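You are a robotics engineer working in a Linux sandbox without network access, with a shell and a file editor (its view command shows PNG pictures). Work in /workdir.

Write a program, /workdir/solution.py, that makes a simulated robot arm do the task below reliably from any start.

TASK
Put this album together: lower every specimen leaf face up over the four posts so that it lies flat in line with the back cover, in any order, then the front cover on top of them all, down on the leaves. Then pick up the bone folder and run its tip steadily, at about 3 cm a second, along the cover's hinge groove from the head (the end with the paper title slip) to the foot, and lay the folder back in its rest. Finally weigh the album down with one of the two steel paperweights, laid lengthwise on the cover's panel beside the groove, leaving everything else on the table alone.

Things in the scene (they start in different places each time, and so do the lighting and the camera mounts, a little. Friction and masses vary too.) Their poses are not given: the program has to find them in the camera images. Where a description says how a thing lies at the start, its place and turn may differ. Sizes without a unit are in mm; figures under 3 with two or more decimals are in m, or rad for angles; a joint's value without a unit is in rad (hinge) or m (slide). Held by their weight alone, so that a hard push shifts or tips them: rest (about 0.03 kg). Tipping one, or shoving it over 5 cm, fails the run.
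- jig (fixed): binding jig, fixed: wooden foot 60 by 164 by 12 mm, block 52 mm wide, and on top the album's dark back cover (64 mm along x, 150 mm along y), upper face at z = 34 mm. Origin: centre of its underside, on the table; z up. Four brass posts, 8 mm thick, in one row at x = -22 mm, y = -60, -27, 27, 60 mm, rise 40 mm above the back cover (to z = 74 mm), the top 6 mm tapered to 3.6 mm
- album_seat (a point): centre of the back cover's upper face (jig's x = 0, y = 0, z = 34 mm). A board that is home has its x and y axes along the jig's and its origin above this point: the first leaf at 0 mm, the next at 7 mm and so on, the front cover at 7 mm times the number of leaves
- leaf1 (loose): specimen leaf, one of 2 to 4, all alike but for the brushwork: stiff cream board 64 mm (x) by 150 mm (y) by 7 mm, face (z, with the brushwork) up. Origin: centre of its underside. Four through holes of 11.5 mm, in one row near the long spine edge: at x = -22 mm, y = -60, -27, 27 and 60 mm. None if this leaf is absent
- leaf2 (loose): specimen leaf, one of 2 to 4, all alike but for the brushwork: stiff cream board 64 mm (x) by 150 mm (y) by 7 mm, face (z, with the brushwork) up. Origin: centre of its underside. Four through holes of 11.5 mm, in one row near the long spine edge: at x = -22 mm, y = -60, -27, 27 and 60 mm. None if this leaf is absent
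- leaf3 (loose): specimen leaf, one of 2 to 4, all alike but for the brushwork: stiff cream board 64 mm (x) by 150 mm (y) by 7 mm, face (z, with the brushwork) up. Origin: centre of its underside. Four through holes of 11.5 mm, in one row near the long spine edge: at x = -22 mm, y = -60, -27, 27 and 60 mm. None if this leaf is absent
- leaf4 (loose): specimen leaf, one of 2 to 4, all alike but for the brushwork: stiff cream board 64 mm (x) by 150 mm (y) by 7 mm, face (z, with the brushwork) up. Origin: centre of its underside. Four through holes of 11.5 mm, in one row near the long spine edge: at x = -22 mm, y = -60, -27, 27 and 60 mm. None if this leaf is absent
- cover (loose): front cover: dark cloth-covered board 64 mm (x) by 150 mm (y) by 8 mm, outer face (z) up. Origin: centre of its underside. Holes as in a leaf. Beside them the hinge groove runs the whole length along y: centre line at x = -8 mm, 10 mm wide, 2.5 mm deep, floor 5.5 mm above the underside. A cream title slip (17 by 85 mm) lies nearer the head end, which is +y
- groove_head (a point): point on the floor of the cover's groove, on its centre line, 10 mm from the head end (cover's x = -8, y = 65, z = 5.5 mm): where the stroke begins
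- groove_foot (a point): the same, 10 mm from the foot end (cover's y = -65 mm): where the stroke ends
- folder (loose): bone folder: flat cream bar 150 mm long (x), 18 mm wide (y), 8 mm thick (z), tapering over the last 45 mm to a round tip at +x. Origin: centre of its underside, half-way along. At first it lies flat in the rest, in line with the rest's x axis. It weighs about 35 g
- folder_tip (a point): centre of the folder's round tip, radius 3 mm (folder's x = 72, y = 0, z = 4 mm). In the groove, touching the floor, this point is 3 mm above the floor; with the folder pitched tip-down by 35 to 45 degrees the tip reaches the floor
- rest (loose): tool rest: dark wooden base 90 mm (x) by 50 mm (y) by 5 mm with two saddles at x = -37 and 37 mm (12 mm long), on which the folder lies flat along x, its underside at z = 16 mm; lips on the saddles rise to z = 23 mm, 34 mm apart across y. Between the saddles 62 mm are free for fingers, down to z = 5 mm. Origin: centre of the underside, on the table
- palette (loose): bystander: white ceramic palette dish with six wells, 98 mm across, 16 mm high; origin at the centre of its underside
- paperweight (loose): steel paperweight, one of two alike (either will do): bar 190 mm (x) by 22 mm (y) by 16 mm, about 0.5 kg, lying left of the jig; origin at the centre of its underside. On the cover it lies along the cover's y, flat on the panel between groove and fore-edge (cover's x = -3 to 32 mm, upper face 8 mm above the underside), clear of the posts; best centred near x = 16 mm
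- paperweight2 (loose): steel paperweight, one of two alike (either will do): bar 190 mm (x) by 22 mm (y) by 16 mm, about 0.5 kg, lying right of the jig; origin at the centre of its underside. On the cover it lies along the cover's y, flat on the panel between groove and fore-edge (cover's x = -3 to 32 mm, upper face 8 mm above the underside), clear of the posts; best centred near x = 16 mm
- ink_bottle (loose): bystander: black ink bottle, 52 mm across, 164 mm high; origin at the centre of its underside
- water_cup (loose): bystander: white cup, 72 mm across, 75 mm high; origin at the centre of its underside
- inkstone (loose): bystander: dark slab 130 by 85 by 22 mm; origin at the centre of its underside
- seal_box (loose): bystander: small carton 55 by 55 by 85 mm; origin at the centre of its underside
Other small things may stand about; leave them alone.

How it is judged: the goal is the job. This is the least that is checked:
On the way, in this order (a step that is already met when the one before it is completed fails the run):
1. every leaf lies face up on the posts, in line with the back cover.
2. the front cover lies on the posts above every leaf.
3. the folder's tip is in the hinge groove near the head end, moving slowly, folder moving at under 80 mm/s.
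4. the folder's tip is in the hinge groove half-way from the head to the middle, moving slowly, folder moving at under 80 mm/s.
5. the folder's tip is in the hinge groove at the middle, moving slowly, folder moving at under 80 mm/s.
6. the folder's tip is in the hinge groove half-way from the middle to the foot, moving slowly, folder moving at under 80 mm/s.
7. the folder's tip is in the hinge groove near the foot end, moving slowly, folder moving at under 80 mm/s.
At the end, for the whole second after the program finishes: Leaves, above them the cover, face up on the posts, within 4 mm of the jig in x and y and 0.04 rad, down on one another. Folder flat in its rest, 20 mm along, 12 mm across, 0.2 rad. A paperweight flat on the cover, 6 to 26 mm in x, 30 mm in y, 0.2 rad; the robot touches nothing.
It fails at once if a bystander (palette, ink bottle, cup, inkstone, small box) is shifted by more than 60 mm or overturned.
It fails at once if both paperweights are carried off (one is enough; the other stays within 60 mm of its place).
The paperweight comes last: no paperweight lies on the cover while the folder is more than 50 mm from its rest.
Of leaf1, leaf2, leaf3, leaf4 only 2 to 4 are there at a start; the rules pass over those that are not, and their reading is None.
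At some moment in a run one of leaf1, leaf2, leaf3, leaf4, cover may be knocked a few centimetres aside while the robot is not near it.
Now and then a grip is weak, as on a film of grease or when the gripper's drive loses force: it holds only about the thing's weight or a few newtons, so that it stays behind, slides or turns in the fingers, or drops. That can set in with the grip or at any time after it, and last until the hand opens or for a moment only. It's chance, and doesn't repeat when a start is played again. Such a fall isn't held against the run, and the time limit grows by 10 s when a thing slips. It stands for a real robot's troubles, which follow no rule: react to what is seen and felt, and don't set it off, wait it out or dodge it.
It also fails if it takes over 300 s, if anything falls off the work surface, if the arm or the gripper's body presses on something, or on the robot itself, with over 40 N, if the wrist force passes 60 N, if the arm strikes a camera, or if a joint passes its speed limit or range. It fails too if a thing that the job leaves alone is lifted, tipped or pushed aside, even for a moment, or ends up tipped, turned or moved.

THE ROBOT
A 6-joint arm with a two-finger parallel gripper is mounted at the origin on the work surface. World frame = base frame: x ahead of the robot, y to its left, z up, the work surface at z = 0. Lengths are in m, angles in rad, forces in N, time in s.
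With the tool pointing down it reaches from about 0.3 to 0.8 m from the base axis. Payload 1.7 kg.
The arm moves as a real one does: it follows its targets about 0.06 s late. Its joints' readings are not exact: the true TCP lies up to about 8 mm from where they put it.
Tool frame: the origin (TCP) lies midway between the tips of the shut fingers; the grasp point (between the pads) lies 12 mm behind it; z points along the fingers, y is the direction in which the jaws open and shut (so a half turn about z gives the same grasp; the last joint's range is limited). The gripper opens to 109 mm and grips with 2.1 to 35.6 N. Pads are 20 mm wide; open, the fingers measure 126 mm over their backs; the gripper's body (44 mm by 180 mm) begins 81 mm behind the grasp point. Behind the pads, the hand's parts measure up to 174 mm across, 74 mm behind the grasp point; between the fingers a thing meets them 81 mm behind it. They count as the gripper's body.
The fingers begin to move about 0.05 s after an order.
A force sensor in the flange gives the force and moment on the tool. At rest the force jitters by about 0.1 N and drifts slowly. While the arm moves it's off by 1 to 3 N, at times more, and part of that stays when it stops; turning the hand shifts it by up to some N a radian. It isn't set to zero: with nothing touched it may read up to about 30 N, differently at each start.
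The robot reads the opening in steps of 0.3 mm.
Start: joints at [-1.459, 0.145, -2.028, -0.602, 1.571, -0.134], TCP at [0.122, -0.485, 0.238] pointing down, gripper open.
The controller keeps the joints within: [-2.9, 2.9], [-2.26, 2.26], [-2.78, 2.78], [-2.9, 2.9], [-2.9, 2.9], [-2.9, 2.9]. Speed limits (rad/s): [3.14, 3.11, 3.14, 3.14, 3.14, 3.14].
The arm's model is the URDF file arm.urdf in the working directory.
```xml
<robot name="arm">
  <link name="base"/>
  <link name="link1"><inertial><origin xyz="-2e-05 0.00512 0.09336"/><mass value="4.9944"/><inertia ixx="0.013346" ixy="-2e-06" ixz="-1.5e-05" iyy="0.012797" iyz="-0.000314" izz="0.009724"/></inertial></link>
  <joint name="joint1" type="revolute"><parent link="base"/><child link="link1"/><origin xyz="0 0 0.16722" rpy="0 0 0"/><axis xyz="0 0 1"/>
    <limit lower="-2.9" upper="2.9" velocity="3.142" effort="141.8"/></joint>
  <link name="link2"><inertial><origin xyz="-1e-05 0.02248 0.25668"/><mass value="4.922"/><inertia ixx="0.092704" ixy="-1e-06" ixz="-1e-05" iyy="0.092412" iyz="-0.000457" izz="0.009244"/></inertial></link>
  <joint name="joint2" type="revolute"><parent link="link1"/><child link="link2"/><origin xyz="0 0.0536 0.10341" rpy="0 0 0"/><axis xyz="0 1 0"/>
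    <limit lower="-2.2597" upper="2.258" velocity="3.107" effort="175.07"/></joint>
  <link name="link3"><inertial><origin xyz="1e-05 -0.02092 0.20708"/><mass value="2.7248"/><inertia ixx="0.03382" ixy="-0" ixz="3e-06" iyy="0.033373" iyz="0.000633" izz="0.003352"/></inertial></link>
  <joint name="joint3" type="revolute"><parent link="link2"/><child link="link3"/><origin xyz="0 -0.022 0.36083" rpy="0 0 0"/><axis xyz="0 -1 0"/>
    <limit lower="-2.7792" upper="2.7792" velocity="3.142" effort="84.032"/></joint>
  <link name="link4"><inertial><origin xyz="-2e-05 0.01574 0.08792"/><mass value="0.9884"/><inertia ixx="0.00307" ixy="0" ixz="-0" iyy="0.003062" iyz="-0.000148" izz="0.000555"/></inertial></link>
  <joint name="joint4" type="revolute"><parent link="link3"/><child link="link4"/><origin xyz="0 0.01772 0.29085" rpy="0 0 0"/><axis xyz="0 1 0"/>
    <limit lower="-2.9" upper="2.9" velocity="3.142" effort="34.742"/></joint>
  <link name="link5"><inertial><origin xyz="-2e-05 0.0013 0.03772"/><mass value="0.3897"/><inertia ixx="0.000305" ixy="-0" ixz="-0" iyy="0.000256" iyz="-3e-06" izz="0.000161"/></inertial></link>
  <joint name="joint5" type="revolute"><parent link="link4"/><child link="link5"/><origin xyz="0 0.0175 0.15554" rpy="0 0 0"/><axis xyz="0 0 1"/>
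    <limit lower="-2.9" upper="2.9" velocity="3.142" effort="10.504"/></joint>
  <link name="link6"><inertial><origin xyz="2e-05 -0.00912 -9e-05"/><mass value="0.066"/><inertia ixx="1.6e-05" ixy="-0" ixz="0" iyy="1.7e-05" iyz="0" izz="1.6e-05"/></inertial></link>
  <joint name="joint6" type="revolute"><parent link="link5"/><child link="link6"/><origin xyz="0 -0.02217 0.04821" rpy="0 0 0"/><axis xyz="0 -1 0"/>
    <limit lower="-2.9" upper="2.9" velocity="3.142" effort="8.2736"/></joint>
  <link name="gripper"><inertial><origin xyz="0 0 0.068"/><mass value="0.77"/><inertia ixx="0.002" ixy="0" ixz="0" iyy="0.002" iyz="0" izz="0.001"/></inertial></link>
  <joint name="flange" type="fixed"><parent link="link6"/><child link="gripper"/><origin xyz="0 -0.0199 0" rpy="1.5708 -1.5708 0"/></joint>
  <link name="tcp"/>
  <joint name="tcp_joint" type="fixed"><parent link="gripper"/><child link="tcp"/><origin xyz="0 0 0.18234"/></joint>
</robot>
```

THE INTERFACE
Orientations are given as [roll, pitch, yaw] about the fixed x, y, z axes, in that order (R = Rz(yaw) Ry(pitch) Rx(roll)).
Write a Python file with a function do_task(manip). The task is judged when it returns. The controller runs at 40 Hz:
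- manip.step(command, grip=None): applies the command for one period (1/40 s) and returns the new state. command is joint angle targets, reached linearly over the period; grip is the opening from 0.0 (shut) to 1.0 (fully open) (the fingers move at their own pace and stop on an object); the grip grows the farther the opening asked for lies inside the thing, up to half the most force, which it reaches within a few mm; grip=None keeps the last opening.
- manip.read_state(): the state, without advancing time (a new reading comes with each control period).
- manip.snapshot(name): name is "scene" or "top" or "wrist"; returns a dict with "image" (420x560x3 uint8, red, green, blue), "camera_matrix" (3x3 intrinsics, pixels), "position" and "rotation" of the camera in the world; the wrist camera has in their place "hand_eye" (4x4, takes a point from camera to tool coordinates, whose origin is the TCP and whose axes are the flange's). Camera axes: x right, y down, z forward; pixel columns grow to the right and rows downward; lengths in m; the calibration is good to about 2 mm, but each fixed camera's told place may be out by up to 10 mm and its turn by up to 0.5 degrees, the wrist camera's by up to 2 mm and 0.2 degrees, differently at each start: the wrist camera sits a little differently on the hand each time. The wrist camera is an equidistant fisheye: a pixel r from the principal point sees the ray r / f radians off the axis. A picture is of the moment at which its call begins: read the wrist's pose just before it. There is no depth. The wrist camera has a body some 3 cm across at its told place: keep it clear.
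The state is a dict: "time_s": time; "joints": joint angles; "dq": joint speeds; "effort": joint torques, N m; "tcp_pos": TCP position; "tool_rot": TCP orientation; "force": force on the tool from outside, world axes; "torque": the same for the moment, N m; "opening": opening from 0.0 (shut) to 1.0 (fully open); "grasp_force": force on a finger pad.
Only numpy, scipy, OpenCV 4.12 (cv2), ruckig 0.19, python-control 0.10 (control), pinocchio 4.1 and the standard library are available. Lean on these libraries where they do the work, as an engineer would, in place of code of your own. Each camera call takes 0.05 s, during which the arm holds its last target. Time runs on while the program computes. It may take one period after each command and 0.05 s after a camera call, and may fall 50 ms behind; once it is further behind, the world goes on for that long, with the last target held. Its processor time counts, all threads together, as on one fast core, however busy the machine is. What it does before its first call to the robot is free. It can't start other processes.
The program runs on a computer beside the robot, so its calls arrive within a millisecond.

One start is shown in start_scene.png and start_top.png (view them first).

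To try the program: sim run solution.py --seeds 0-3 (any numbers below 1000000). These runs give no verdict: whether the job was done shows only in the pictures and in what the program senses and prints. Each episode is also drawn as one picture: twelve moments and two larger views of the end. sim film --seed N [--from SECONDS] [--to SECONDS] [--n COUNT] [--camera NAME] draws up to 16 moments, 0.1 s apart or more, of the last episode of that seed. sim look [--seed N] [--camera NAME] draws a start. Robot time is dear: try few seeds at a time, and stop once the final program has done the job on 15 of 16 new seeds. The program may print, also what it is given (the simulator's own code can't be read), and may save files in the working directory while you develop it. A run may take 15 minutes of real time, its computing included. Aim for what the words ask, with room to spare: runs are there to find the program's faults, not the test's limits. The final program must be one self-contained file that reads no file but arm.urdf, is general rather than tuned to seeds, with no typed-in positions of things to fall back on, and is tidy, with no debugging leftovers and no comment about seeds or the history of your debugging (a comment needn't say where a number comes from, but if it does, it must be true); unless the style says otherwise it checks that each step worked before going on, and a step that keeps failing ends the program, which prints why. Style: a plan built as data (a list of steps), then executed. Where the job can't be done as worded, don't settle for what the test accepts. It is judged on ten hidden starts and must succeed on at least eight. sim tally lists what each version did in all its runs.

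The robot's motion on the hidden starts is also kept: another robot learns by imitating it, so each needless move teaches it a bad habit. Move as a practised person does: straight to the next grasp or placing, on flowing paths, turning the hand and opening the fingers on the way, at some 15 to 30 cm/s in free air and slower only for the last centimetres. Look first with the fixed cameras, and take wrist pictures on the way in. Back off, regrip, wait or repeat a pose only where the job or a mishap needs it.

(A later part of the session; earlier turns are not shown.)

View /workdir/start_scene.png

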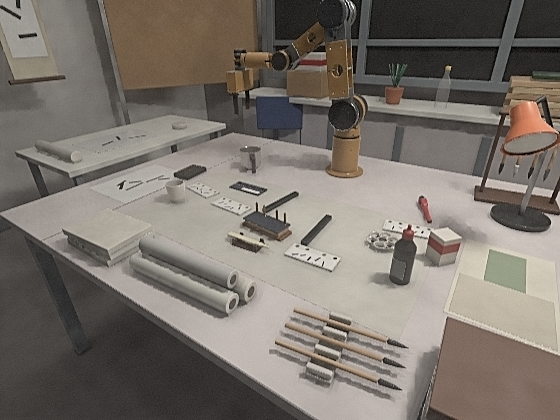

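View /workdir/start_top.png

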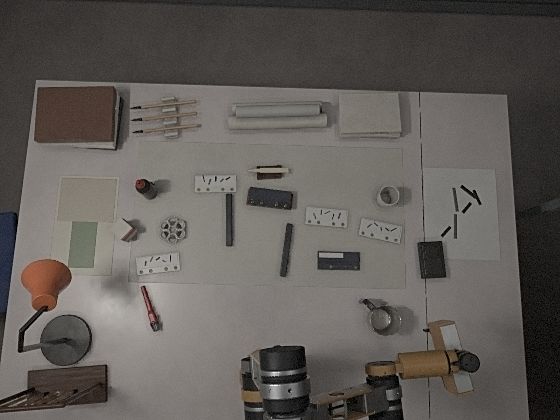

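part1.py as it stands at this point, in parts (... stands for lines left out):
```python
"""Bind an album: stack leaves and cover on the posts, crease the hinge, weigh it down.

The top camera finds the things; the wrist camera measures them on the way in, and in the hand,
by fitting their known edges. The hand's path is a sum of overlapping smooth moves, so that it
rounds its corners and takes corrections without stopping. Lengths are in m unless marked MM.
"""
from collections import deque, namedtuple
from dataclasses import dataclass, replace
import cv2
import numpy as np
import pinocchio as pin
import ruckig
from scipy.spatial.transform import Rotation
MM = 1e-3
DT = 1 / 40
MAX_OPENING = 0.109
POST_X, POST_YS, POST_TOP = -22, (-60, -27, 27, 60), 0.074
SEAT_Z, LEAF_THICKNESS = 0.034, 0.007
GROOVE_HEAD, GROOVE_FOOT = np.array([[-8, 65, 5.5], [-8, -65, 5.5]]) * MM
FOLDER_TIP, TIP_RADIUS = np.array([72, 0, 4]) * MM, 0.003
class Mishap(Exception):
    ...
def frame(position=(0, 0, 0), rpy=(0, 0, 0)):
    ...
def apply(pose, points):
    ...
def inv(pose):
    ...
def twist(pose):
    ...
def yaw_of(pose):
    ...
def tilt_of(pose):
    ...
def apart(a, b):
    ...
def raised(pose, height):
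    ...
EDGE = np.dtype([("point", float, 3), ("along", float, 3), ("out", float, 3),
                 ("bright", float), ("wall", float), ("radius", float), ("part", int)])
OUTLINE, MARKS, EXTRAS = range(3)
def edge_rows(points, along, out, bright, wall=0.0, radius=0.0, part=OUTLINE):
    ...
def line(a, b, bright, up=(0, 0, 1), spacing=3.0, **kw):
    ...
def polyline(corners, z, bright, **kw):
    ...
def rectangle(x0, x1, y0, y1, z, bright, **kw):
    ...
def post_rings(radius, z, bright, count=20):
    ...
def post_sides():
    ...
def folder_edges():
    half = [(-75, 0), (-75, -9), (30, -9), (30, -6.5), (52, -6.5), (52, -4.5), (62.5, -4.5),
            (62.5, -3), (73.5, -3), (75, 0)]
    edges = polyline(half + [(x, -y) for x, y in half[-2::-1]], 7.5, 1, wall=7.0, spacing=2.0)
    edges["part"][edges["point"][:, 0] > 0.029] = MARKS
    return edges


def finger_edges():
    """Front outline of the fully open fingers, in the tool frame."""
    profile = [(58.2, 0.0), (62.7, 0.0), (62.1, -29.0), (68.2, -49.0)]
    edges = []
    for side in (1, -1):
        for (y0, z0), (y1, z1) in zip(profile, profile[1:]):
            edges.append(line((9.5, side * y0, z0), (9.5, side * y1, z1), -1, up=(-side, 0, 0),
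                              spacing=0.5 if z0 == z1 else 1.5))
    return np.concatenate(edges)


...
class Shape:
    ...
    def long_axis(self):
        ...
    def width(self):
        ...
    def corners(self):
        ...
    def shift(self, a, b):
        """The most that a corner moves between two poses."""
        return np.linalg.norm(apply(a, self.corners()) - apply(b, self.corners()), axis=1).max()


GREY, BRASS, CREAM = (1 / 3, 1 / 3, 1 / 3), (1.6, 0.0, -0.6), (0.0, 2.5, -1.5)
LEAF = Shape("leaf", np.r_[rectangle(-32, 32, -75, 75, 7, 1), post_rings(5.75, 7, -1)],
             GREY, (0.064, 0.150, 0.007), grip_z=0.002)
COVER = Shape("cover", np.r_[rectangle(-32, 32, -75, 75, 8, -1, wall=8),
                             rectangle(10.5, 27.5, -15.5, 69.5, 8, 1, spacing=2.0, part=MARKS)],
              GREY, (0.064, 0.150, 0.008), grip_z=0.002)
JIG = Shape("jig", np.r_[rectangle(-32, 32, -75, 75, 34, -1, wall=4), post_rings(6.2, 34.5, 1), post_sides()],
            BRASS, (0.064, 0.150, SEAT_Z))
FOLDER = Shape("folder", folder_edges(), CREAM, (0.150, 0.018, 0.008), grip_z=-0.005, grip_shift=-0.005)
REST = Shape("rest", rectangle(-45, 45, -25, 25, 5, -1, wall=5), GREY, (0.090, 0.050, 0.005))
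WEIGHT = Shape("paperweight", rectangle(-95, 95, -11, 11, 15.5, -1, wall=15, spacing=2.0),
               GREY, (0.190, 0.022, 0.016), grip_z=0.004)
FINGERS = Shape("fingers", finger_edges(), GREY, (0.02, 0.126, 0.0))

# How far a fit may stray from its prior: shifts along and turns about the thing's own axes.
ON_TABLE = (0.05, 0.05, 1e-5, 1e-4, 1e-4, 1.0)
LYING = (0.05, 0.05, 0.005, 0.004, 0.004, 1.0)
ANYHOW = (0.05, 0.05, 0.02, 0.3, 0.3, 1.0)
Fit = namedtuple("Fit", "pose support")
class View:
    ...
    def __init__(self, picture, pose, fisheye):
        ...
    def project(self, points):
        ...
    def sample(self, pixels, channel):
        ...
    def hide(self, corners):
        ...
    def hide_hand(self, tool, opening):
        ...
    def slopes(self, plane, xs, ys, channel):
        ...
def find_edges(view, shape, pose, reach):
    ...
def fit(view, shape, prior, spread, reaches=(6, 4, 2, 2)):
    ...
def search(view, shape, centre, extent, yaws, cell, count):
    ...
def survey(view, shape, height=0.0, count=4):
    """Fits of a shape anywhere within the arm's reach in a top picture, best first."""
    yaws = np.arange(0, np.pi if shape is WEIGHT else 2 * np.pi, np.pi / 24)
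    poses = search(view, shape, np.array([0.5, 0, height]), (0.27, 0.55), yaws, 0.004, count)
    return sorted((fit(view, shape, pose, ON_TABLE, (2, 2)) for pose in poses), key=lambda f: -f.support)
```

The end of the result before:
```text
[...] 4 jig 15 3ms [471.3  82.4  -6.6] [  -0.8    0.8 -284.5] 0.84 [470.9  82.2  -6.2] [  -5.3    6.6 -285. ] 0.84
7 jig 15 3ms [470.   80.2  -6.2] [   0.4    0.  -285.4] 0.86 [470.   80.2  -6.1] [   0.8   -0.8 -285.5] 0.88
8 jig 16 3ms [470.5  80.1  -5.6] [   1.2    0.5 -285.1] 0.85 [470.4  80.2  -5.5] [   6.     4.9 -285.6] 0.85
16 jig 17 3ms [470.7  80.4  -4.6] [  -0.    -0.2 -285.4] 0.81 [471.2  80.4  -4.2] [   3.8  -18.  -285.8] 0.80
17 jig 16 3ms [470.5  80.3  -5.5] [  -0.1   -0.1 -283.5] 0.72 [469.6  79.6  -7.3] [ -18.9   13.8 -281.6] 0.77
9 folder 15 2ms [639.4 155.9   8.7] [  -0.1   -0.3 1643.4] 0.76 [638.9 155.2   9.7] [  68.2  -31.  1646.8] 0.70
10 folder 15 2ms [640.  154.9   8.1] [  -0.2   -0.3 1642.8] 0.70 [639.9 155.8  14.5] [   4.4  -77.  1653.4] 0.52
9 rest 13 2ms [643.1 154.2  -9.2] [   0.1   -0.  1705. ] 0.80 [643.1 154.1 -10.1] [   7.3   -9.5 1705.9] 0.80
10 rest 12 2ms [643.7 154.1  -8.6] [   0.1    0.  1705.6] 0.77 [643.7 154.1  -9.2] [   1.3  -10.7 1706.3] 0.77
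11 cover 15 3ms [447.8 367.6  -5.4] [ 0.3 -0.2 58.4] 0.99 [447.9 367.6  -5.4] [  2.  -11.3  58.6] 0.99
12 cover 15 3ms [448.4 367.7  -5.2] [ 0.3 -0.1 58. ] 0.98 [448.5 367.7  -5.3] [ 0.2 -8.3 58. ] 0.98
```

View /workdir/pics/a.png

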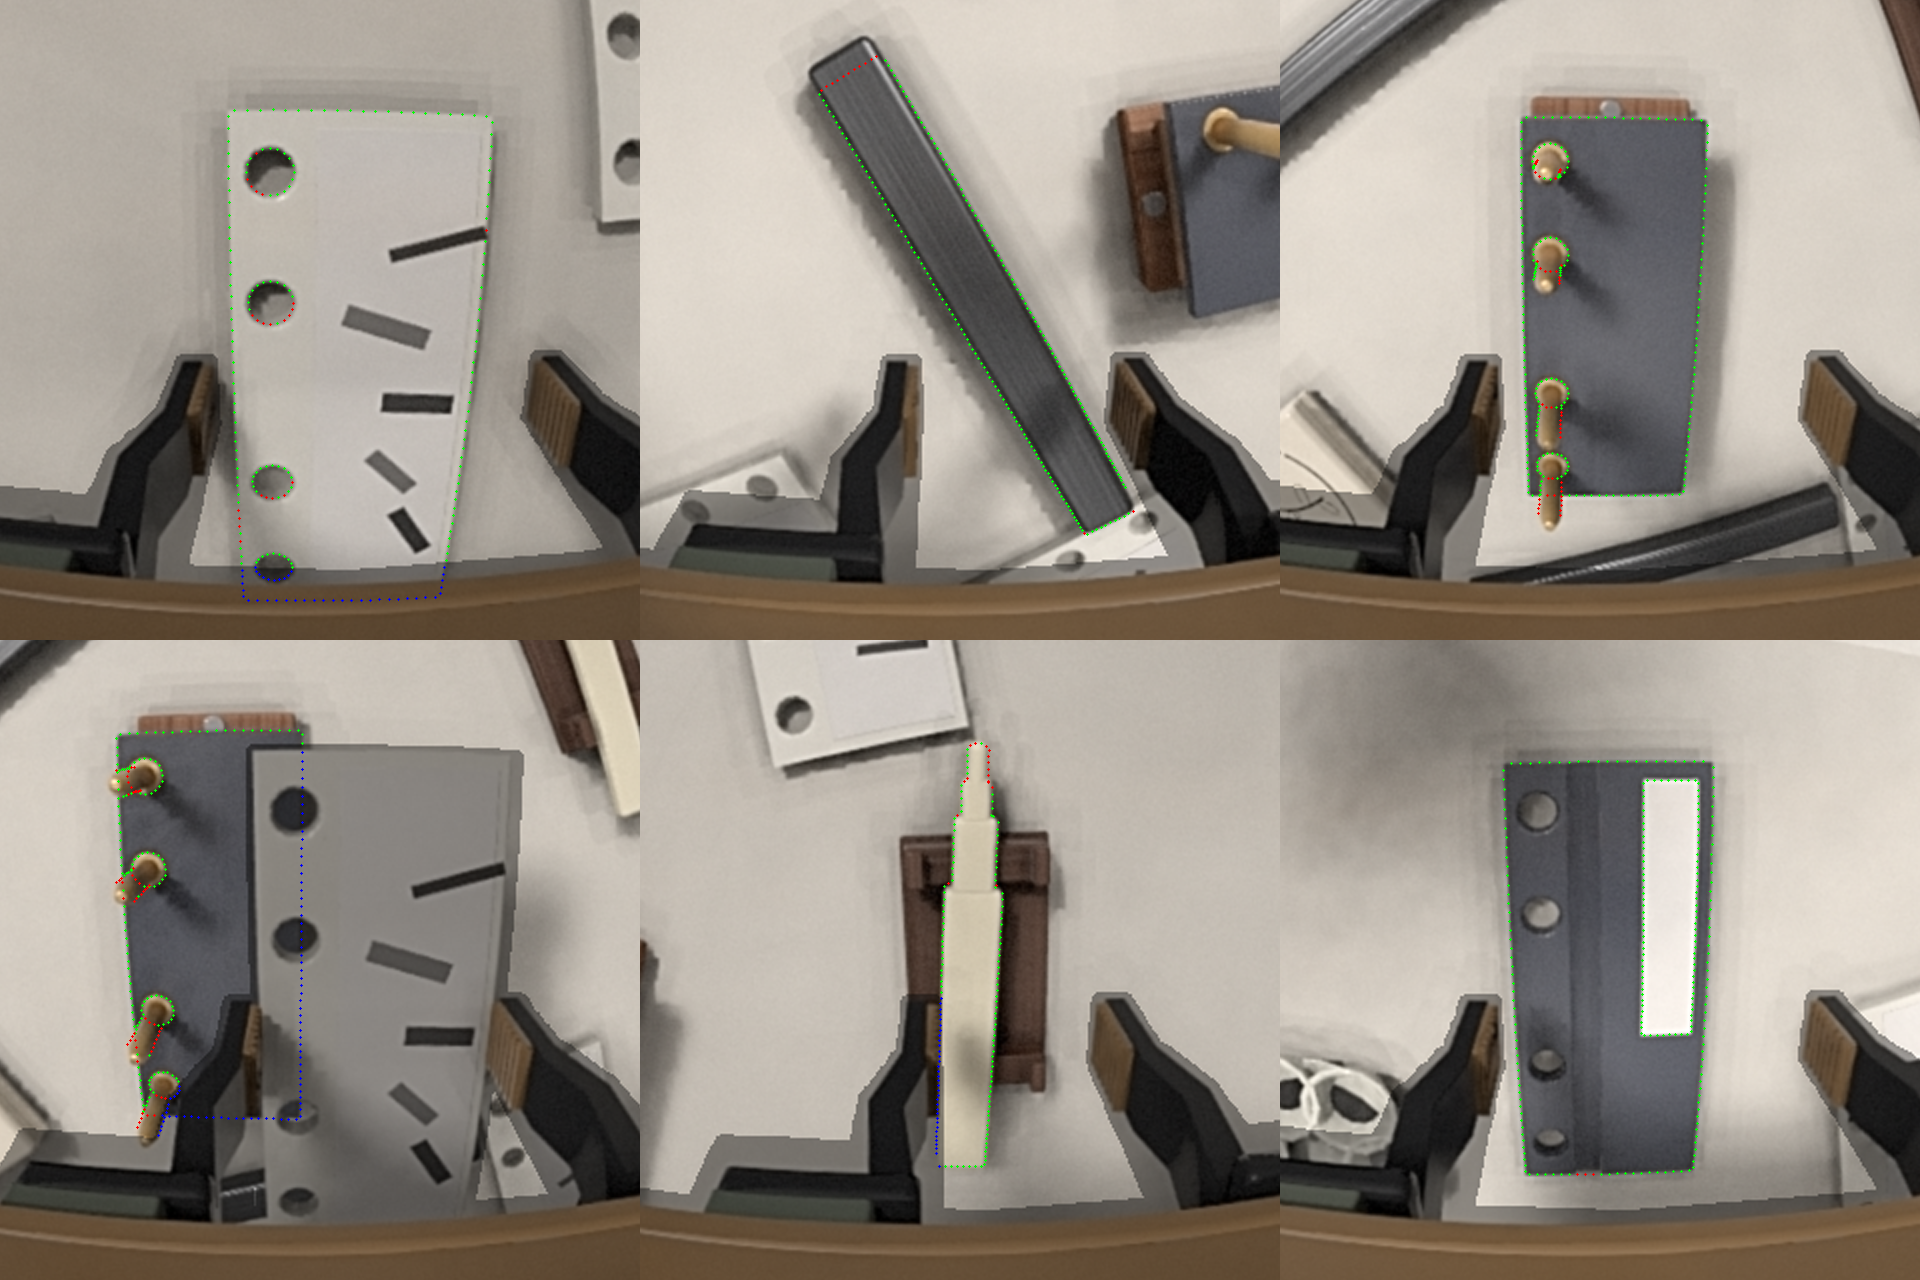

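```bash
cd /workdir; python3 - <<'E'
s=open('part1.py').read()
s=s.replace('''WEIGHT = Shape("paperweight", rectangle(-95, 95, -11, 11, 15.5, -1, wall=15, spacing=2.0),
               GREY, (0.190, 0.022, 0.016), grip_z=0.004)''','''WEIGHT = Shape("paperweight", weight_edges(), GREY, (0.190, 0.022, 0.016), grip_z=0.006)''')
s=s.replace('''def finger_edges():''','''def weight_edges():
    sides = [line((-92 * s, -10.7 * s, 15), (92 * s, -10.7 * s, 15), -1, wall=14) for s in (1, -1)]
    ends = [line((94.7 * s, -8 * s, 15), (94.7 * s, 8 * s, 15), -1, wall=14, spacing=0.7, part=MARKS)
            for s in (1, -1)]
    return np.concatenate(sides + ends)


def finger_edges():''')
s=s.replace("grip_z=0.002","grip_z=0.004").replace("grip_z=-0.005","grip_z=-0.003")
s=s.replace("yaws = np.arange(0, np.pi if shape is WEIGHT else 2 * np.pi, np.pi / 24)","yaws = np.arange(0, np.pi if shape is WEIGHT else 2 * np.pi, np.pi / 20)")
open('part1.py','w').write(s)
E
cat > part2.py <<'E'


def with_brushwork(view, shape, pose):
    """The shape, with the strong edges that the picture shows on its face added to its own."""
    xs, ys = np.arange(-12, 29) * MM, np.arange(-70, 71) * MM
    slope = view.slopes(pose @ frame((0, 0, shape.size[2])), xs, ys, shape.channel)
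    strength = np.linalg.norm(slope, axis=-1)
    row, column = (index[::4] for index in np.nonzero(strength > 0.09))
    if len(row) == 0:
        return shape
    out = np.c_[-slope[row, column] / strength[row, column, None], 0 * row]
    points = np.c_[xs[column], ys[row], 0 * row + shape.size[2]]
    marks = edge_rows(points / MM, np.cross((0, 0, 1), out), out, 1, part=EXTRAS)
    _, gain, offset, _ = find_edges(view, replace(shape, edges=marks), pose, 3)
    marks["point"] += out * (offset / (gain * (out @ pose[:3, :3].T)).sum(1))[:, None]
    return replace(shape, edges=np.r_[shape.edges, marks[np.isfinite(offset)]])


def find_bottles(view):
    """Where the top picture shows a small round red cap, as the tall ink bottle has."""
    red, green, _ = np.moveaxis(view.image, -1, 0)
    count, _, boxes, centres = cv2.connectedComponentsWithStats((red > 1.5 * green + 10).astype(np.uint8))
    places = []
    for (_, _, width, height, area), centre in zip(boxes[1:], centres[1:]):
        if area > 15 and max(width, height) < 15:
            ray = view.pose[:3, :3] @ np.linalg.solve(view.matrix, [*centre, 1])
            places.append(view.pose[:3, 3] + ray * (0.16 - view.pose[2, 3]) / ray[2])
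    return places


# ---------------------------------------------------------------- motion

FAST, GENTLE, SLOW = 0.28, 0.055, 0.012
JOINT_LIMITS = np.array([2.9, 2.26, 2.78, 2.9, 2.9, 2.9])
JOINT_STEP = 2.7 * DT
FRICTION_LEAD = np.array([2.2, 3.0, 3.2, 4.0, 2.0, 2.2]) * 1e-3   # rad by which each joint trails
XY, Z, TURN = [0, 1], [2], [3, 4, 5]


class Glide:
    """A smooth, straight move by `delta` in hand coordinates, from rest to rest."""

    def __init__(self, delta, speed):
        self.delta, self.time = delta, 0.0
        length, angle = max(np.linalg.norm(delta[:3]), 1e-5), max(np.linalg.norm(delta[3:]), 1e-5)
        task, self.profile = ruckig.InputParameter(1), ruckig.Trajectory(1)
        task.current_position, task.target_position = [0.0], [1.0]
        task.max_velocity = [min(speed / length, 1.5 / angle)]
        task.max_acceleration = [min(1.0 / length, 5.0 / angle)]
        task.max_jerk = [min(6.0 / length, 30.0 / angle, 1500.0)]
        ruckig.Ruckig(1).calculate(task, self.profile)

    def left(self):
        return self.delta * (1 - self.profile.at_time(min(self.time, self.profile.duration))[0][0])


class Arm:
    """Drives the hand in coordinates x, y, z, roll, pitch, yaw; all angles zero is pointing down."""

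    def __init__(self, manip):
        self.manip = manip
        self.model = pin.buildModelFromUrdf("arm.urdf")
        self.data, self.tcp = self.model.createData(), self.model.getFrameId("tcp")
        self.state = manip.read_state()
        self.joints, self.lean = np.array(self.state["joints"]), np.zeros(6)
        self.goal, self.glides = self.coordinates(self.tool), []
        self.grip, self.held_width = 1.0, None
        self.forces = deque([self.state["force"]], maxlen=6)

    @property
    def tool(self):
        return frame(self.state["tcp_pos"], self.state["tool_rot"])

    @property
    def opening(self):
        return self.state["opening"] * MAX_OPENING

    @property
    def height(self):
        return self.state["tcp_pos"][2]

    @staticmethod
    def coordinates(tool):
        """Hand coordinates of a pose, with the yaw that keeps the last joint within half a turn."""
        rpy = pin.rpy.matrixToRpy(tool[:3, :3] * (1, -1, -1))
        bearing = np.arctan2(tool[1, 3], tool[0, 3])
        rpy[2] = bearing + (rpy[2] - bearing + np.pi) % (2 * np.pi) - np.pi
        return np.r_[tool[:3, 3], rpy]

    def solve(self, x, joints, rounds=3):
        rotation = pin.rpy.rpyToMatrix(x[3] + np.pi, x[4], x[5])
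        for _ in range(rounds):
            jacobian = pin.computeFrameJacobian(self.model, self.data, joints, self.tcp, pin.LOCAL_WORLD_ALIGNED)
            now = pin.updateFramePlacement(self.model, self.data, self.tcp)
            error = np.r_[x[:3] - now.translation, pin.log3(rotation @ now.rotation.T)]
            joints = joints + jacobian.T @ np.linalg.solve(jacobian @ jacobian.T + 1e-6 * np.eye(6), error)
        return joints

    def can_reach(self, tool):
        joints = self.joints
        for x in np.linspace(self.goal - self.left(), self.coordinates(tool), 12):
            joints = self.solve(x, joints)
        return np.all(np.abs(joints) < JOINT_LIMITS - 0.06)

    def left(self):
        """What remains of the moves under way."""
        return sum((glide.left() for glide in self.glides), np.zeros(6))

    def to_go(self, axes=XY + Z + TURN):
        """Length of the remaining way; a turn counts as the way of a point 8 cm from the TCP."""
        return np.linalg.norm((self.left() * (1, 1, 1, 0.08, 0.08, 0.08))[axes])

    def move_by(self, delta, speed=FAST):
        self.goal = self.goal + delta
        self.glides.append(Glide(np.array(delta, float), speed))

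    def move(self, tool, axes=XY + Z + TURN, speed=FAST):
        """Start a move to a pose, along the given axes only, on top of the moves under way."""
        delta = np.zeros(6)
        delta[axes] = (self.coordinates(tool) - self.goal)[axes]
        self.move_by(delta, speed)

    def move_to_height(self, z, speed=FAST):
        self.move_by([0, 0, z - self.goal[2], 0, 0, 0], speed)

    def halt(self):
        """Drop the moves under way and stay where the hand is now."""
        self.goal, self.glides = self.coordinates(self.tool), []

    def brake(self):
        """Drop the moves under way and coast to rest."""
        before = self.left()
        for glide in self.glides:
            glide.time += DT
        velocity = before - self.left()
        self.goal, self.glides = self.goal - before, []
        for share in np.linspace(1, 0, 9)[1:]:
            self.goal = self.goal + share * velocity
            self.tick()

    def open_to(self, width):
        self.grip = float(np.clip(width / MAX_OPENING, 0, 1))

    def tick(self):
        for glide in self.glides:
            glide.time += DT
        self.glides = [glide for glide in self.glides if glide.time < glide.profile.duration]
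        step = self.solve(self.goal - self.left(), self.joints) - self.joints
        step /= max(1, np.abs(step).max() / JOINT_STEP)
        self.joints = np.clip(self.joints + step, 0.02 - JOINT_LIMITS, JOINT_LIMITS - 0.02)
        self.lean = np.clip(self.lean + step / 0.0005, -1, 1)
        self.state = self.manip.step(self.joints + FRICTION_LEAD * self.lean, self.grip)
        self.forces.append(self.state["force"])
        if self.held_width and self.opening < self.held_width - 0.005:
            self.held_width = None
            raise Mishap("it slipped from the fingers")

    def run(self, until=lambda: False):
        """Go on until the condition holds or all moves are done."""
        while self.glides and not until():
            self.tick()

    def wait(self, seconds, until=lambda: False):
        for _ in range(round(seconds / DT)):
            if until():
                break
            self.tick()

    def feel_down(self, limit, until=lambda: False):
        """Go on with the moves under way; stop and return True if the hand is pushed up by `limit`."""
        zero = np.mean(self.forces, axis=0)[2]
        settle = 3
        while settle and not until():
            settle -= not self.glides
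            self.tick()
            if self.state["force"][2] - zero > limit:
                self.halt()
                return True
        return False


# ---------------------------------------------------------------- the job

FINGER_GAP = 0.007      # between each open finger and the thing
TRAVEL_Z = 0.10         # fingertips of the empty hand, on the way
CARRY_Z = POST_TOP + 0.014   # underside of a carried thing
STROKE_PITCH, STROKE_SPEED, STROKE_FORCE = np.radians(40), 0.03, 1.5
IN_HAND = {0: (0.004, 0.0005, 0.003, 0.005, 0.1, 0.005),    # by the held thing's long axis
           1: (0.0005, 0.004, 0.003, 0.1, 0.005, 0.005)}
ATTEMPTS = 4


@dataclass(eq=False)
class Thing:
    shape: Shape
    pose: np.ndarray
    fallen: bool = False    # its pose is only where it was last held


class Binder:
    def __init__(self, manip):
        self.manip, self.arm = manip, Arm(manip)
        self.hand_eye = self.calibrate_wrist()
        self.top_error = np.zeros(3)    # wrist camera's place for a thing minus the top camera's
        self.table_z = None             # height of the table as the arm reads it
        self.jig_measured = False
        self.held = self.held_shape = self.in_hand = None
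        self.find_things()

    # ---- looking

    def calibrate_wrist(self):
        """Correct the wrist camera's told place by where it sees the open fingers."""
        picture = self.manip.snapshot("wrist")
        told = picture["hand_eye"]
        found = fit(View(picture, told, True), FINGERS, np.eye(4), (0.003,) * 3 + (1e-4, 1e-4, 0.002), (7, 5, 3, 2, 2))
        return inv(found.pose) @ told if found.support > 0.7 else told

    def top_view(self):
        picture = self.manip.snapshot("top")
        return View(picture, frame(picture["position"] + self.top_error, picture["rotation"]), False)

    def wrist_view(self):
        self.arm.state = self.manip.read_state()
        tool = self.arm.tool
        view = View(self.manip.snapshot("wrist"), tool @ self.hand_eye, True)
        view.hide_hand(tool, self.arm.opening)
        view.tool = tool
        return view

    def find_things(self):
        view, taken = self.top_view(), []

        def claim(shape, least, most, support, height=0.0):
            things = []
            for found in survey(view, shape, height, most + 3):
                if found.support > support and all(apart(found.pose, pose) > 0.045 for pose in taken):
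                    if len(things) < most:
                        things.append(Thing(shape, found.pose))
                        taken.append(found.pose)
            if len(things) < least:
                raise Mishap(f"the top camera does not show the {shape.name}")
            return things

        self.leaves = claim(LEAF, 2, 4, 0.65)
        self.cover, = claim(COVER, 1, 1, 0.5)
        self.jig, = claim(JIG, 1, 1, 0.35)
        self.folder, = claim(FOLDER, 1, 1, 0.5, height=0.016)
        self.weights = claim(WEIGHT, 1, 2, 0.6)
        self.folder_home = None
        self.bottles = find_bottles(view)

    def note_table(self, seen, expected):
        """Shift the top camera's findings by its error, known from the first thing seen up close."""
        error = seen[:3, 3] - expected[:3, 3]
        if np.linalg.norm(error[:2]) > 0.03:
            error[:2] = 0
        self.top_error, self.table_z = error, seen[2, 3]
        for thing in (*self.leaves, self.cover, self.jig, self.folder, *self.weights):
            thing.pose = frame(error) @ thing.pose
        self.bottles = [place + error for place in self.bottles]

    def locate(self, view, thing, extent, turn):
        """Fit a thing that lies level, near where it is expected."""
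        yaws = yaw_of(thing.pose) + np.arange(-turn, turn + 0.01, 0.1)
        poses = search(view, thing.shape, thing.pose[:3, 3], extent, yaws, 0.003, 3)
        spread = LYING if self.table_z is None else LYING[:2] + (0.002,) + LYING[3:]
        fits = [fit(view, thing.shape, pose, spread) for pose in poses]
        return max(fits, key=lambda f: f.support - 2 * apart(f.pose, thing.pose))

    def glance_from_top(self, thing):
        """Follow a board that has been knocked aside, if the arm does not hide it."""
        view = self.top_view()
        yaws = yaw_of(thing.pose) + np.arange(-0.9, 0.91, 0.15)
        poses = search(view, thing.shape, thing.pose[:3, 3], 0.07, yaws, 0.004, 2)
        fits = [fit(view, thing.shape, pose, ON_TABLE, (2, 2)) for pose in poses]
        others = [other.pose for other in (*self.leaves, self.jig) if other is not thing]
        fits = [f for f in fits if f.support > 0.75 and all(apart(f.pose, pose) > 0.04 for pose in others)]
        if fits:
            thing.pose = min(fits, key=lambda f: apart(f.pose, thing.pose)).pose

    def check_hold(self, view):
        """Measure anew how the held thing sits in the fingers; returns how far it has shifted."""
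        shape = self.held_shape
        expected = view.tool @ self.in_hand
        found = fit(view, shape, expected, IN_HAND[shape.long_axis], (3, 2, 2))
        shift = shape.shift(found.pose, expected)
        print("   hold", shape.name, round(found.support, 2), (twist(inv(expected) @ found.pose) * 1e3).round(1))
        if found.support > 0.45 and shift > 0.001:
            self.in_hand = inv(view.tool) @ found.pose
        return shift

    # ---- picking up and putting down

    def choose_grasp(self, thing, view=None):
        """The hand's pose in the thing's frame: clear of the bottle and, given a view, of clutter."""
        shape, options = thing.shape, []
        shifts = shape.grip_shift + np.array([0, -8, 8, -16, 16, -24, 24] if shape.long_axis else [0]) * MM
        for flip in (0, np.pi):
            axes = frame(rpy=(0, 0, shape.long_axis * np.pi / 2))
            grasps = [axes @ frame((shift, 0, shape.grip_z), (np.pi, 0, flip)) for shift in shifts]
            if not self.arm.can_reach(thing.pose @ grasps[0]):
                continue
            turn = abs(self.arm.coordinates(thing.pose @ grasps[0])[5] - self.arm.goal[5])
            habit = turn if shape is WEIGHT else flip
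            for shift, grasp in zip(shifts, grasps):
                tool = thing.pose @ grasp
                options.append((habit + 20 * abs(shift) + 10 * self.near_bottle(tool), grasp))
        if not options:
            raise Mishap(f"the {shape.name} is out of reach")
        return min(options, key=lambda option: option[0])[1]

    def near_bottle(self, tool):
        """Whether the wrist camera or the gripper's body would come close to the bottle."""
        for place in self.bottles:
            x, y, _ = apply(inv(tool), place)
            to_camera = np.hypot(x - self.hand_eye[0, 3], y - self.hand_eye[1, 3])
            to_body = np.hypot(max(abs(x) - 0.022, 0), max(abs(y) - 0.09, 0))
            if to_camera < 0.045 or to_body < 0.036:
                return True
        return False

    def set_off(self, tool, height, clear):
        """Rise to `height`, and bend towards the place above `tool` once higher than `clear`."""
        arm = self.arm
        if arm.goal[2] < height:
            arm.move_to_height(height)
        arm.run(lambda: arm.height > clear)
        arm.move(raised(tool, height - tool[2, 3]))

    def pick(self, thing):
        arm, shape = self.arm, thing.shape
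        grasp = self.choose_grasp(thing)
        self.set_off(thing.pose @ grasp, TRAVEL_Z, min(arm.height + 0.03, POST_TOP - 0.005))
        arm.run(lambda: arm.height > POST_TOP + 0.01)
        arm.open_to(shape.width + 2 * FINGER_GAP)
        arm.run(lambda: arm.to_go() < 0.03)
        hover = 0.028
        arm.move(raised(thing.pose @ grasp, hover), Z, 0.15)
        arm.run(lambda: arm.to_go(XY + TURN) < 0.008)

        found = self.locate(self.wrist_view(), thing, 0.06, 0.6)
        print("   look1", shape.name, round(found.support, 2), (twist(inv(thing.pose) @ found.pose) * 1e3).round(1), round(arm.height, 3))
        if found.support < 0.5:
            raise Mishap(f"the {shape.name} is not where it was expected")
        if self.table_z is None:
            self.note_table(found.pose, thing.pose)
        thing.pose = found.pose
        arm.move(raised(thing.pose @ grasp, hover))
        arm.run(lambda: arm.to_go(XY + TURN) < 0.002 and arm.to_go(Z) < 0.008)

        found = fit(self.wrist_view(), shape, thing.pose, (0.003, 0.003, 0.001, 0.004, 0.004, 0.03), (3, 2, 2))
        print("   look2", shape.name, round(found.support, 2), (twist(inv(thing.pose) @ found.pose) * 1e3).round(1), round(arm.height, 3))
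        if found.support < 0.45:
            raise Mishap(f"the {shape.name} has moved")
        thing.pose = found.pose
        arm.move(thing.pose @ grasp, XY + TURN)
        arm.move(thing.pose @ grasp, Z, GENTLE)
        if arm.feel_down(6):
            raise Mishap(f"a finger touched down beside the {shape.name}")

        arm.open_to(shape.width - 0.010)
        arm.wait(0.6, lambda: arm.state["grasp_force"] > 12)
        arm.wait(0.05)
        print("   grip", round(arm.opening, 4), arm.state["grasp_force"], (twist(inv(thing.pose @ grasp) @ arm.tool) * 1e3).round(1))
        if abs(arm.opening - shape.width) > 0.003:
            raise Mishap(f"the fingers missed the {shape.name}")
        view = self.wrist_view()
        expected = view.tool @ inv(grasp)
        expected[2, 3] = thing.pose[2, 3]
        found = fit(view, shape, expected, (0.002, 0.002, 0.0007, 0.005, 0.005, 0.01), (4, 3, 2))
        print("   inhand", round(found.support, 2), (twist(inv(expected) @ found.pose) * 1e3).round(1))
        pose = found.pose if found.support > 0.45 else expected
        self.held, self.in_hand = thing, inv(view.tool) @ pose
        self.held_shape = with_brushwork(view, shape, pose) if shape is LEAF else shape
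        arm.held_width = arm.opening

    def tool_for(self, pose):
        """The hand's pose that puts the held thing at `pose`."""
        return pose @ inv(self.in_hand)

    def carry(self, pose, height=CARRY_Z):
        """Lift the held thing and start it on its way to `pose`, with its underside at `height`."""
        tool = self.tool_for(raised(pose, height + self.table_z - pose[2, 3]))
        self.set_off(tool, tool[2, 3], self.arm.height + 0.025)

    def release(self):
        arm, width = self.arm, self.held.shape.width
        self.held.pose = arm.tool @ self.in_hand
        self.held = arm.held_width = None
        arm.open_to(width + 2 * FINGER_GAP)
        arm.wait(0.6, lambda: arm.opening > width + FINGER_GAP)

    def set_down(self, pose, limit, near=0.012):
        """Lower the held thing to `pose`; returns by how much it stopped short."""
        arm = self.arm
        arm.move(self.tool_for(raised(pose, near)), Z, 0.15)
        arm.run(lambda: arm.to_go(Z) < 0.006)
        arm.move(self.tool_for(pose), Z, 0.03)
        touched = arm.feel_down(limit)
        print("   set down", touched, arm.height - self.tool_for(pose)[2, 3])
        return arm.height - self.tool_for(pose)[2, 3]

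    # ---- steps of the plan

    def stack(self, board, level):
        """Lower a board over the posts, onto `level` leaves."""
        arm = self.arm
        if level:
            self.glance_from_top(board)
        self.pick(board)

        def seat():
            return self.jig.pose @ frame((0, 0, SEAT_Z + level * LEAF_THICKNESS))

        if self.jig_measured:
            self.carry(seat())
            arm.run(lambda: arm.to_go() < 0.012)
            view = self.wrist_view()
            self.check_hold(view)
        else:
            self.carry(seat() @ frame((0.038 if self.in_hand[1, 0] > 0 else -0.085, 0, 0)))
            arm.run(lambda: arm.to_go() < 0.008)
            view = self.wrist_view()
            self.check_hold(view)
            view.hide(apply(view.tool @ self.in_hand, board.shape.corners()))
            found = self.locate(view, self.jig, 0.03, 0.1)
            print("   jig", round(found.support, 2), (twist(inv(self.jig.pose) @ found.pose) * 1e3).round(1))
            if found.support < 0.45:
                raise Mishap("the wrist camera does not show the jig")
            self.jig.pose, self.jig_measured = found.pose, True
        arm.move(self.tool_for(seat()), XY + TURN)
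        arm.run(lambda: arm.to_go() < 0.002)
        arm.move(self.tool_for(raised(seat(), 0.0003)), Z, GENTLE)
        touched = arm.feel_down(7)
        short = arm.height - self.tool_for(seat())[2, 3]
        print("   seat", touched, (twist(inv(seat()) @ arm.tool @ self.in_hand) * 1e3).round(1))
        if short > 0.003:
            raise Mishap(f"the {board.shape.name} caught on the posts")
        shape = self.held_shape
        self.release()
        found = fit(self.wrist_view(), shape, seat(), (0.003, 0.003, 0.005, 0.05, 0.02, 0.03), (4, 3, 2))
        print("   placed", round(found.support, 2), (twist(inv(seat()) @ found.pose) * 1e3).round(1))
        if found.support < 0.35 or shape.shift(found.pose, seat()) > 0.0045:
            raise Mishap(f"the {shape.name} does not lie down on the posts")
        board.pose = found.pose

    def folder_at(self, point):
        """The folder's pose with its tip resting on a point of the cover, leaning towards the foot."""
        tip = frame(point + (0, 0, TIP_RADIUS), (0, STROKE_PITCH, np.pi / 2))
        return self.cover.pose @ tip @ frame(-FOLDER_TIP)

    def crease(self):
        """Draw the folder's tip along the groove, from head to foot, under a light load."""
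        arm = self.arm
        self.pick(self.folder)
        if self.folder_home is None:
            self.folder_home = arm.tool @ self.in_hand
        start = self.tool_for(self.folder_at(GROOVE_HEAD))
        above = start[2, 3] + CARRY_Z + self.table_z - apply(self.cover.pose, GROOVE_HEAD)[2]
        self.set_off(start, above, arm.height + 0.03)
        arm.run(lambda: arm.to_go() < 0.008)

        view = self.wrist_view()
        self.check_hold(view)
        view.hide(apply(view.tool @ self.in_hand, FOLDER.corners()))
        found = fit(view, COVER, self.cover.pose, (0.002, 0.002, 0.001, 0.003, 0.003, 0.01), (4, 3, 2))
        print("   cover", round(found.support, 2), (twist(inv(self.cover.pose) @ found.pose) * 1e3).round(1))
        if found.support > 0.4:
            self.cover.pose = found.pose
        start = self.tool_for(self.folder_at(GROOVE_HEAD))
        arm.move(raised(start, 0.005), speed=0.1)
        arm.run(lambda: arm.to_go() < 0.002)
        arm.move(raised(start, -0.003), Z, SLOW)
        arm.wait(0.15)
        zero = np.mean(arm.forces, axis=0)[2]
        touched = arm.feel_down(STROKE_FORCE)
        print("   groove", touched, arm.height - start[2, 3])
        arm.move_by(np.r_[self.cover.pose[:3, :3] @ (GROOVE_FOOT - GROOVE_HEAD), 0, 0, 0], STROKE_SPEED)
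        sunk = 0.0
        while arm.glides:
            arm.tick()
            load = arm.state["force"][2] - zero
            step = np.clip(sunk + 0.00005 * np.clip(STROKE_FORCE - load, -3, 1.5), -0.001, 0.002) - sunk
            sunk += step
            arm.goal[2] -= step
        print("   sunk", sunk)
        view = self.wrist_view()
        self.check_hold(view)

    def put_folder_back(self):
        arm = self.arm
        home = self.folder_home
        tool = self.tool_for(home)
        self.set_off(tool, max(arm.height + 0.03, TRAVEL_Z), arm.height + 0.012)
        arm.run(lambda: arm.to_go() < 0.03)
        arm.move(self.tool_for(raised(home, 0.03)), Z, 0.15)
        arm.run(lambda: arm.to_go(XY + TURN) < 0.005)
        self.check_hold(self.wrist_view())
        arm.move(self.tool_for(home), XY + TURN)
        self.set_down(raised(home, 0.0005), 4)
        self.release()
        found = fit(self.wrist_view(), FOLDER, home, (0.005, 0.005, 0.002, 0.005, 0.02, 0.05))
        print("   folder", round(found.support, 2), (twist(inv(home) @ found.pose) * 1e3).round(1))

    def weigh_down(self):
        arm = self.arm
        weight = min(self.weights, key=lambda w: apart(w.pose, self.jig.pose) + apart(w.pose, arm.tool))
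        self.pick(weight)
        spots = [self.cover.pose @ frame((0.016, 0, COVER.size[2]), (0, 0, s * np.pi / 2)) for s in (1, -1)]
        spot = min(spots, key=lambda s: abs(arm.coordinates(self.tool_for(s))[5] - np.pi / 2))
        self.carry(spot)
        arm.run(lambda: arm.to_go() < 0.008)
        self.check_hold(self.wrist_view())
        arm.move(self.tool_for(spot), XY + TURN)
        self.set_down(spot, 10)
        self.release()
        found = fit(self.wrist_view(), WEIGHT, spot, (0.005, 0.005, 0.002, 0.005, 0.02, 0.05))
        print("   weight", round(found.support, 2), (twist(inv(spot) @ found.pose) * 1e3).round(1))

    def withdraw(self):
        self.arm.move_to_height(self.arm.height + 0.06)
        self.arm.run()

    def make_plan(self):
        leaves = sorted(self.leaves, key=lambda leaf: apart(leaf.pose, self.arm.tool))
        plan = [(f"stack leaf {level + 1}", self.stack, (leaf, level)) for level, leaf in enumerate(leaves)]
        return plan + [("stack the cover", self.stack, (self.cover, len(leaves))),
                       ("crease the hinge", self.crease, ()),
                       ("put the folder back", self.put_folder_back, ()),
                       ("weigh the album down", self.weigh_down, ()),
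                       ("withdraw", self.withdraw, ())]


def do_task(manip):
    binder = Binder(manip)
    for name, action, arguments in binder.make_plan():
        print(f"{binder.arm.state['time_s']:5.1f} s  {name}")
        try:
            action(*arguments)
        except Mishap as mishap:
            print("stopped:", mishap)
            return
E
cat > dev.py <<'E'
import sys,os,pickle,traceback,time,numpy as np
sys.path.insert(0,'/workdir')
import solution as S
np.set_printoptions(suppress=True,linewidth=200)
class Rec:
    def __init__(s,m):s.m=m;s.log=[];s.pics=[];s.arm=None
    def read_state(s):return s.m.read_state()
    def step(s,q,g=None):
        st=s.m.step(q,g);a=s.arm;s.log.append(dict(st,cmd=np.array(q),g=g,ref=a.goal-a.left(),qref=a.joints));return st
    def snapshot(s,n):
        st=s.m.read_state();p=s.m.snapshot(n);s.pics.append(dict(p,state=st,name=n));return p
def do_task(m):
    r=Rec(m);init=S.Arm.__init__
    def i2(a,mm):init(a,mm);r.arm=a
    S.Arm.__init__=i2
    try:S.do_task(r)
    except Exception:print(traceback.format_exc())
    tag='%04d'%(abs(int(r.pics[1]['position'][0]*1e7))%10000);print('tag',tag,'end',r.log[-1]['time_s'] if r.log else 0)
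    pickle.dump((r.log,r.pics),open('data/run_%s.pkl'%tag,'wb'))
E
cat part1.py part2.py > solution.py; sim run dev.py --seeds 0
```

```text
seed 0: ran (53.12 s, 0.84 s of it while the program computed)
  peaks (forces smoothed over 0.04 s; joint_speed as a share of its limit): {'wrist_N': 18.98, 'joint_speed': 0.38}
  printed:
      0.0 s  stack leaf 1
       look1 leaf 1.0 [-4.8  3.9 -6.  -0.5  0.1 14.5] 0.102
       look2 leaf 0.98 [ 0.3 -0.3  0.2 -0.2  0.5 -0.9] 0.038
       grip 0.064 17.79693067073822 [-1.2 -0.1  1.3  0.3 -2.   2.7]
       inhand 0.77 [ 0.1  0.9  0.3  2.2 -0.5  2.2]
       hold leaf 0.8 [-0.1  0.2  0.5  6.6  0.1  2.6]
       jig 0.8 [-4.9 -7.3  0.7 -0.7 -0.1 13.9]
       seat True [-1.   0.1  0.4 -2.6  0.5 -0.2]
       placed 0.57 [-0.5  0.5  0.4 -5.5  7.1 -0.7]
      8.8 s  stack leaf 2
       look1 leaf 0.99 [-2.5 -0.5 -0.4 -0.9  0.5 11.5] 0.1
       look2 leaf 0.95 [ 0.5 -0.2  0.3 -1.3  0.6 -1. ] 0.036
       grip 0.064 17.796594500541687 [-1.   0.6  1.4 -0.5 -2.5  2.4]
       inhand 0.63 [-0.   0.8  0.   2.8 -0.1  2.9]
       hold leaf 0.35 [-0.   0.2  0.3  1.6  0.2  0.1]
       seat True [-1.   0.1 -0.5 -2.4 -0.8 -0.2]
       placed 0.63 [-0.8  0.6  0.2 -5.2  5.4 -1.8]
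     15.3 s  stack leaf 3
       look1 leaf 1.0 [-4.1 -0.9 -0.5 -0.7  0.4  8.1] 0.099
       look2 leaf 0.96 [ 0.4 -0.1  0.2 -0.9  0.8 -1.1] 0.036
       grip 0.064 17.798321843147278 [-0.8  0.7  1.4 -1.  -2.4  2.2]
       inhand 0.7 [-0.   0.6 -0.   2.   0.2  2.2]
       hold leaf 0.34 [-0.   0.1  0.2  0.9 -0.2  0.9]
       seat True [-0.7  0.2 -0.3 -1.8 -1.6 -0.3]
       placed 0.69 [-0.6  0.7  0.2 -5.6  3.3 -0.2]
     21.0 s  stack leaf 4
       look1 leaf 1.0 [-8.6 -2.6 -0.9 -1.1  0.3 15.8] 0.098
       look2 leaf 1.0 [ 0.5 -0.2  0.  -2.3  0.6 -0.5] 0.035
       grip 0.064 17.797129154205322 [-0.8  1.2  1.3 -2.4 -2.   2.5]
       inhand 0.63 [-0.   0.9  0.  -0.4  0.9  1.8]
       hold leaf 0.42 [ 0.  -0.1 -0.  -1.1  0.3  0.9]
       seat True [-0.8 -0.8 -0.4  1.1  2.2 -4.2]
       placed 0.67 [ 0.  -0.4 -0.  -4.3  3.8 -5. ]
     26.9 s  stack the cover
       look1 cover 0.99 [-8.1 -6.3  0.6  0.2 -0.2  3.8] 0.099
       look2 cover 0.98 [ 0.5 -0.1 -0.2  0.2 -0.   0. ] 0.037
       grip 0.064 17.79988221824169 [-0.8  1.7  1.4 -2.1 -0.3  0.1]
       inhand 1.0 [-0.   1.   0.2 -1.  -1.  -0.4]
       hold cover 0.95 [ 0.1 -0.1 -0.  -6.8 -0.7  0.3]
       seat True [-0.7 -1.3  0.4 -0.5  1.9  0.2]
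       placed 0.97 [  0.4  -1.    0.1  -1.5 -14.9   1. ]
     32.9 s  crease the hinge
       look1 folder 0.76 [-3.8  7.  -2.5 -0.4 -0.4 11.6] 0.1
       look2 folder 0.76 [-0.7 -0.5 -0.4 -0.5  0.1 -2. ] 0.046
       grip 0.0178 17.799657583236694 [-1.6  1.4  1.3 -2.4 -0.8  4.3]
       inhand 0.63 [ 0.9 -0.3 -0.2 -0.4 -0.  -7.1]
       hold folder 0.5 [ -0.2   0.1  -2.2  -0.1 -38.8  -0.2]
       cover 0.9 [ 1.1 -2.5 -0.1 -0.2  0.4 -3.5]
       groove True 0.002121838977834356
       sunk 0.002
       hold folder 0.48 [-1.5 -0.  -2.8 -0.3 39.3 -0.6]
     42.2 s  put the folder back
       hold folder 0.52 [-0.4 -0.4 -1.5 -0.3  2.2 -1.9]
       set down False -0.0007464477944193575
       folder 0.63 [ 0.6 -1.3 -1.8 -0.5  1.5  3.2]
     45.4 s  weigh the album down
       look1 paperweight 0.73 [-2.1 -0.4  4.5 -0.3  1.8  5.3] 0.102
       look2 paperweight 0.5 [ 0.7 -0.2 -0.1 -0.1 -0.  -0.1] 0.047
       grip 0.0218 17.803572714328766 [ 0.6  1.6  1.3 -2.2  0.6  0.6]
       inhand 0.43 [ -0.5   0.5  -0.1  -0.4  -0.4 -12.2]
       hold paperweight 0.0 [-0.  -0.  -4.6 -1.  21.6 -3.3]
       set down True 0.0026294904421250986
       weight 0.0 [-0.  -1.4  0.3  0.1 -1.1  5.7]
     51.0 s  withdraw
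    tag 1944 end 51.7167
seed 0 drawn, picture: /workdir/pics/film_10_0.png
1 run
```

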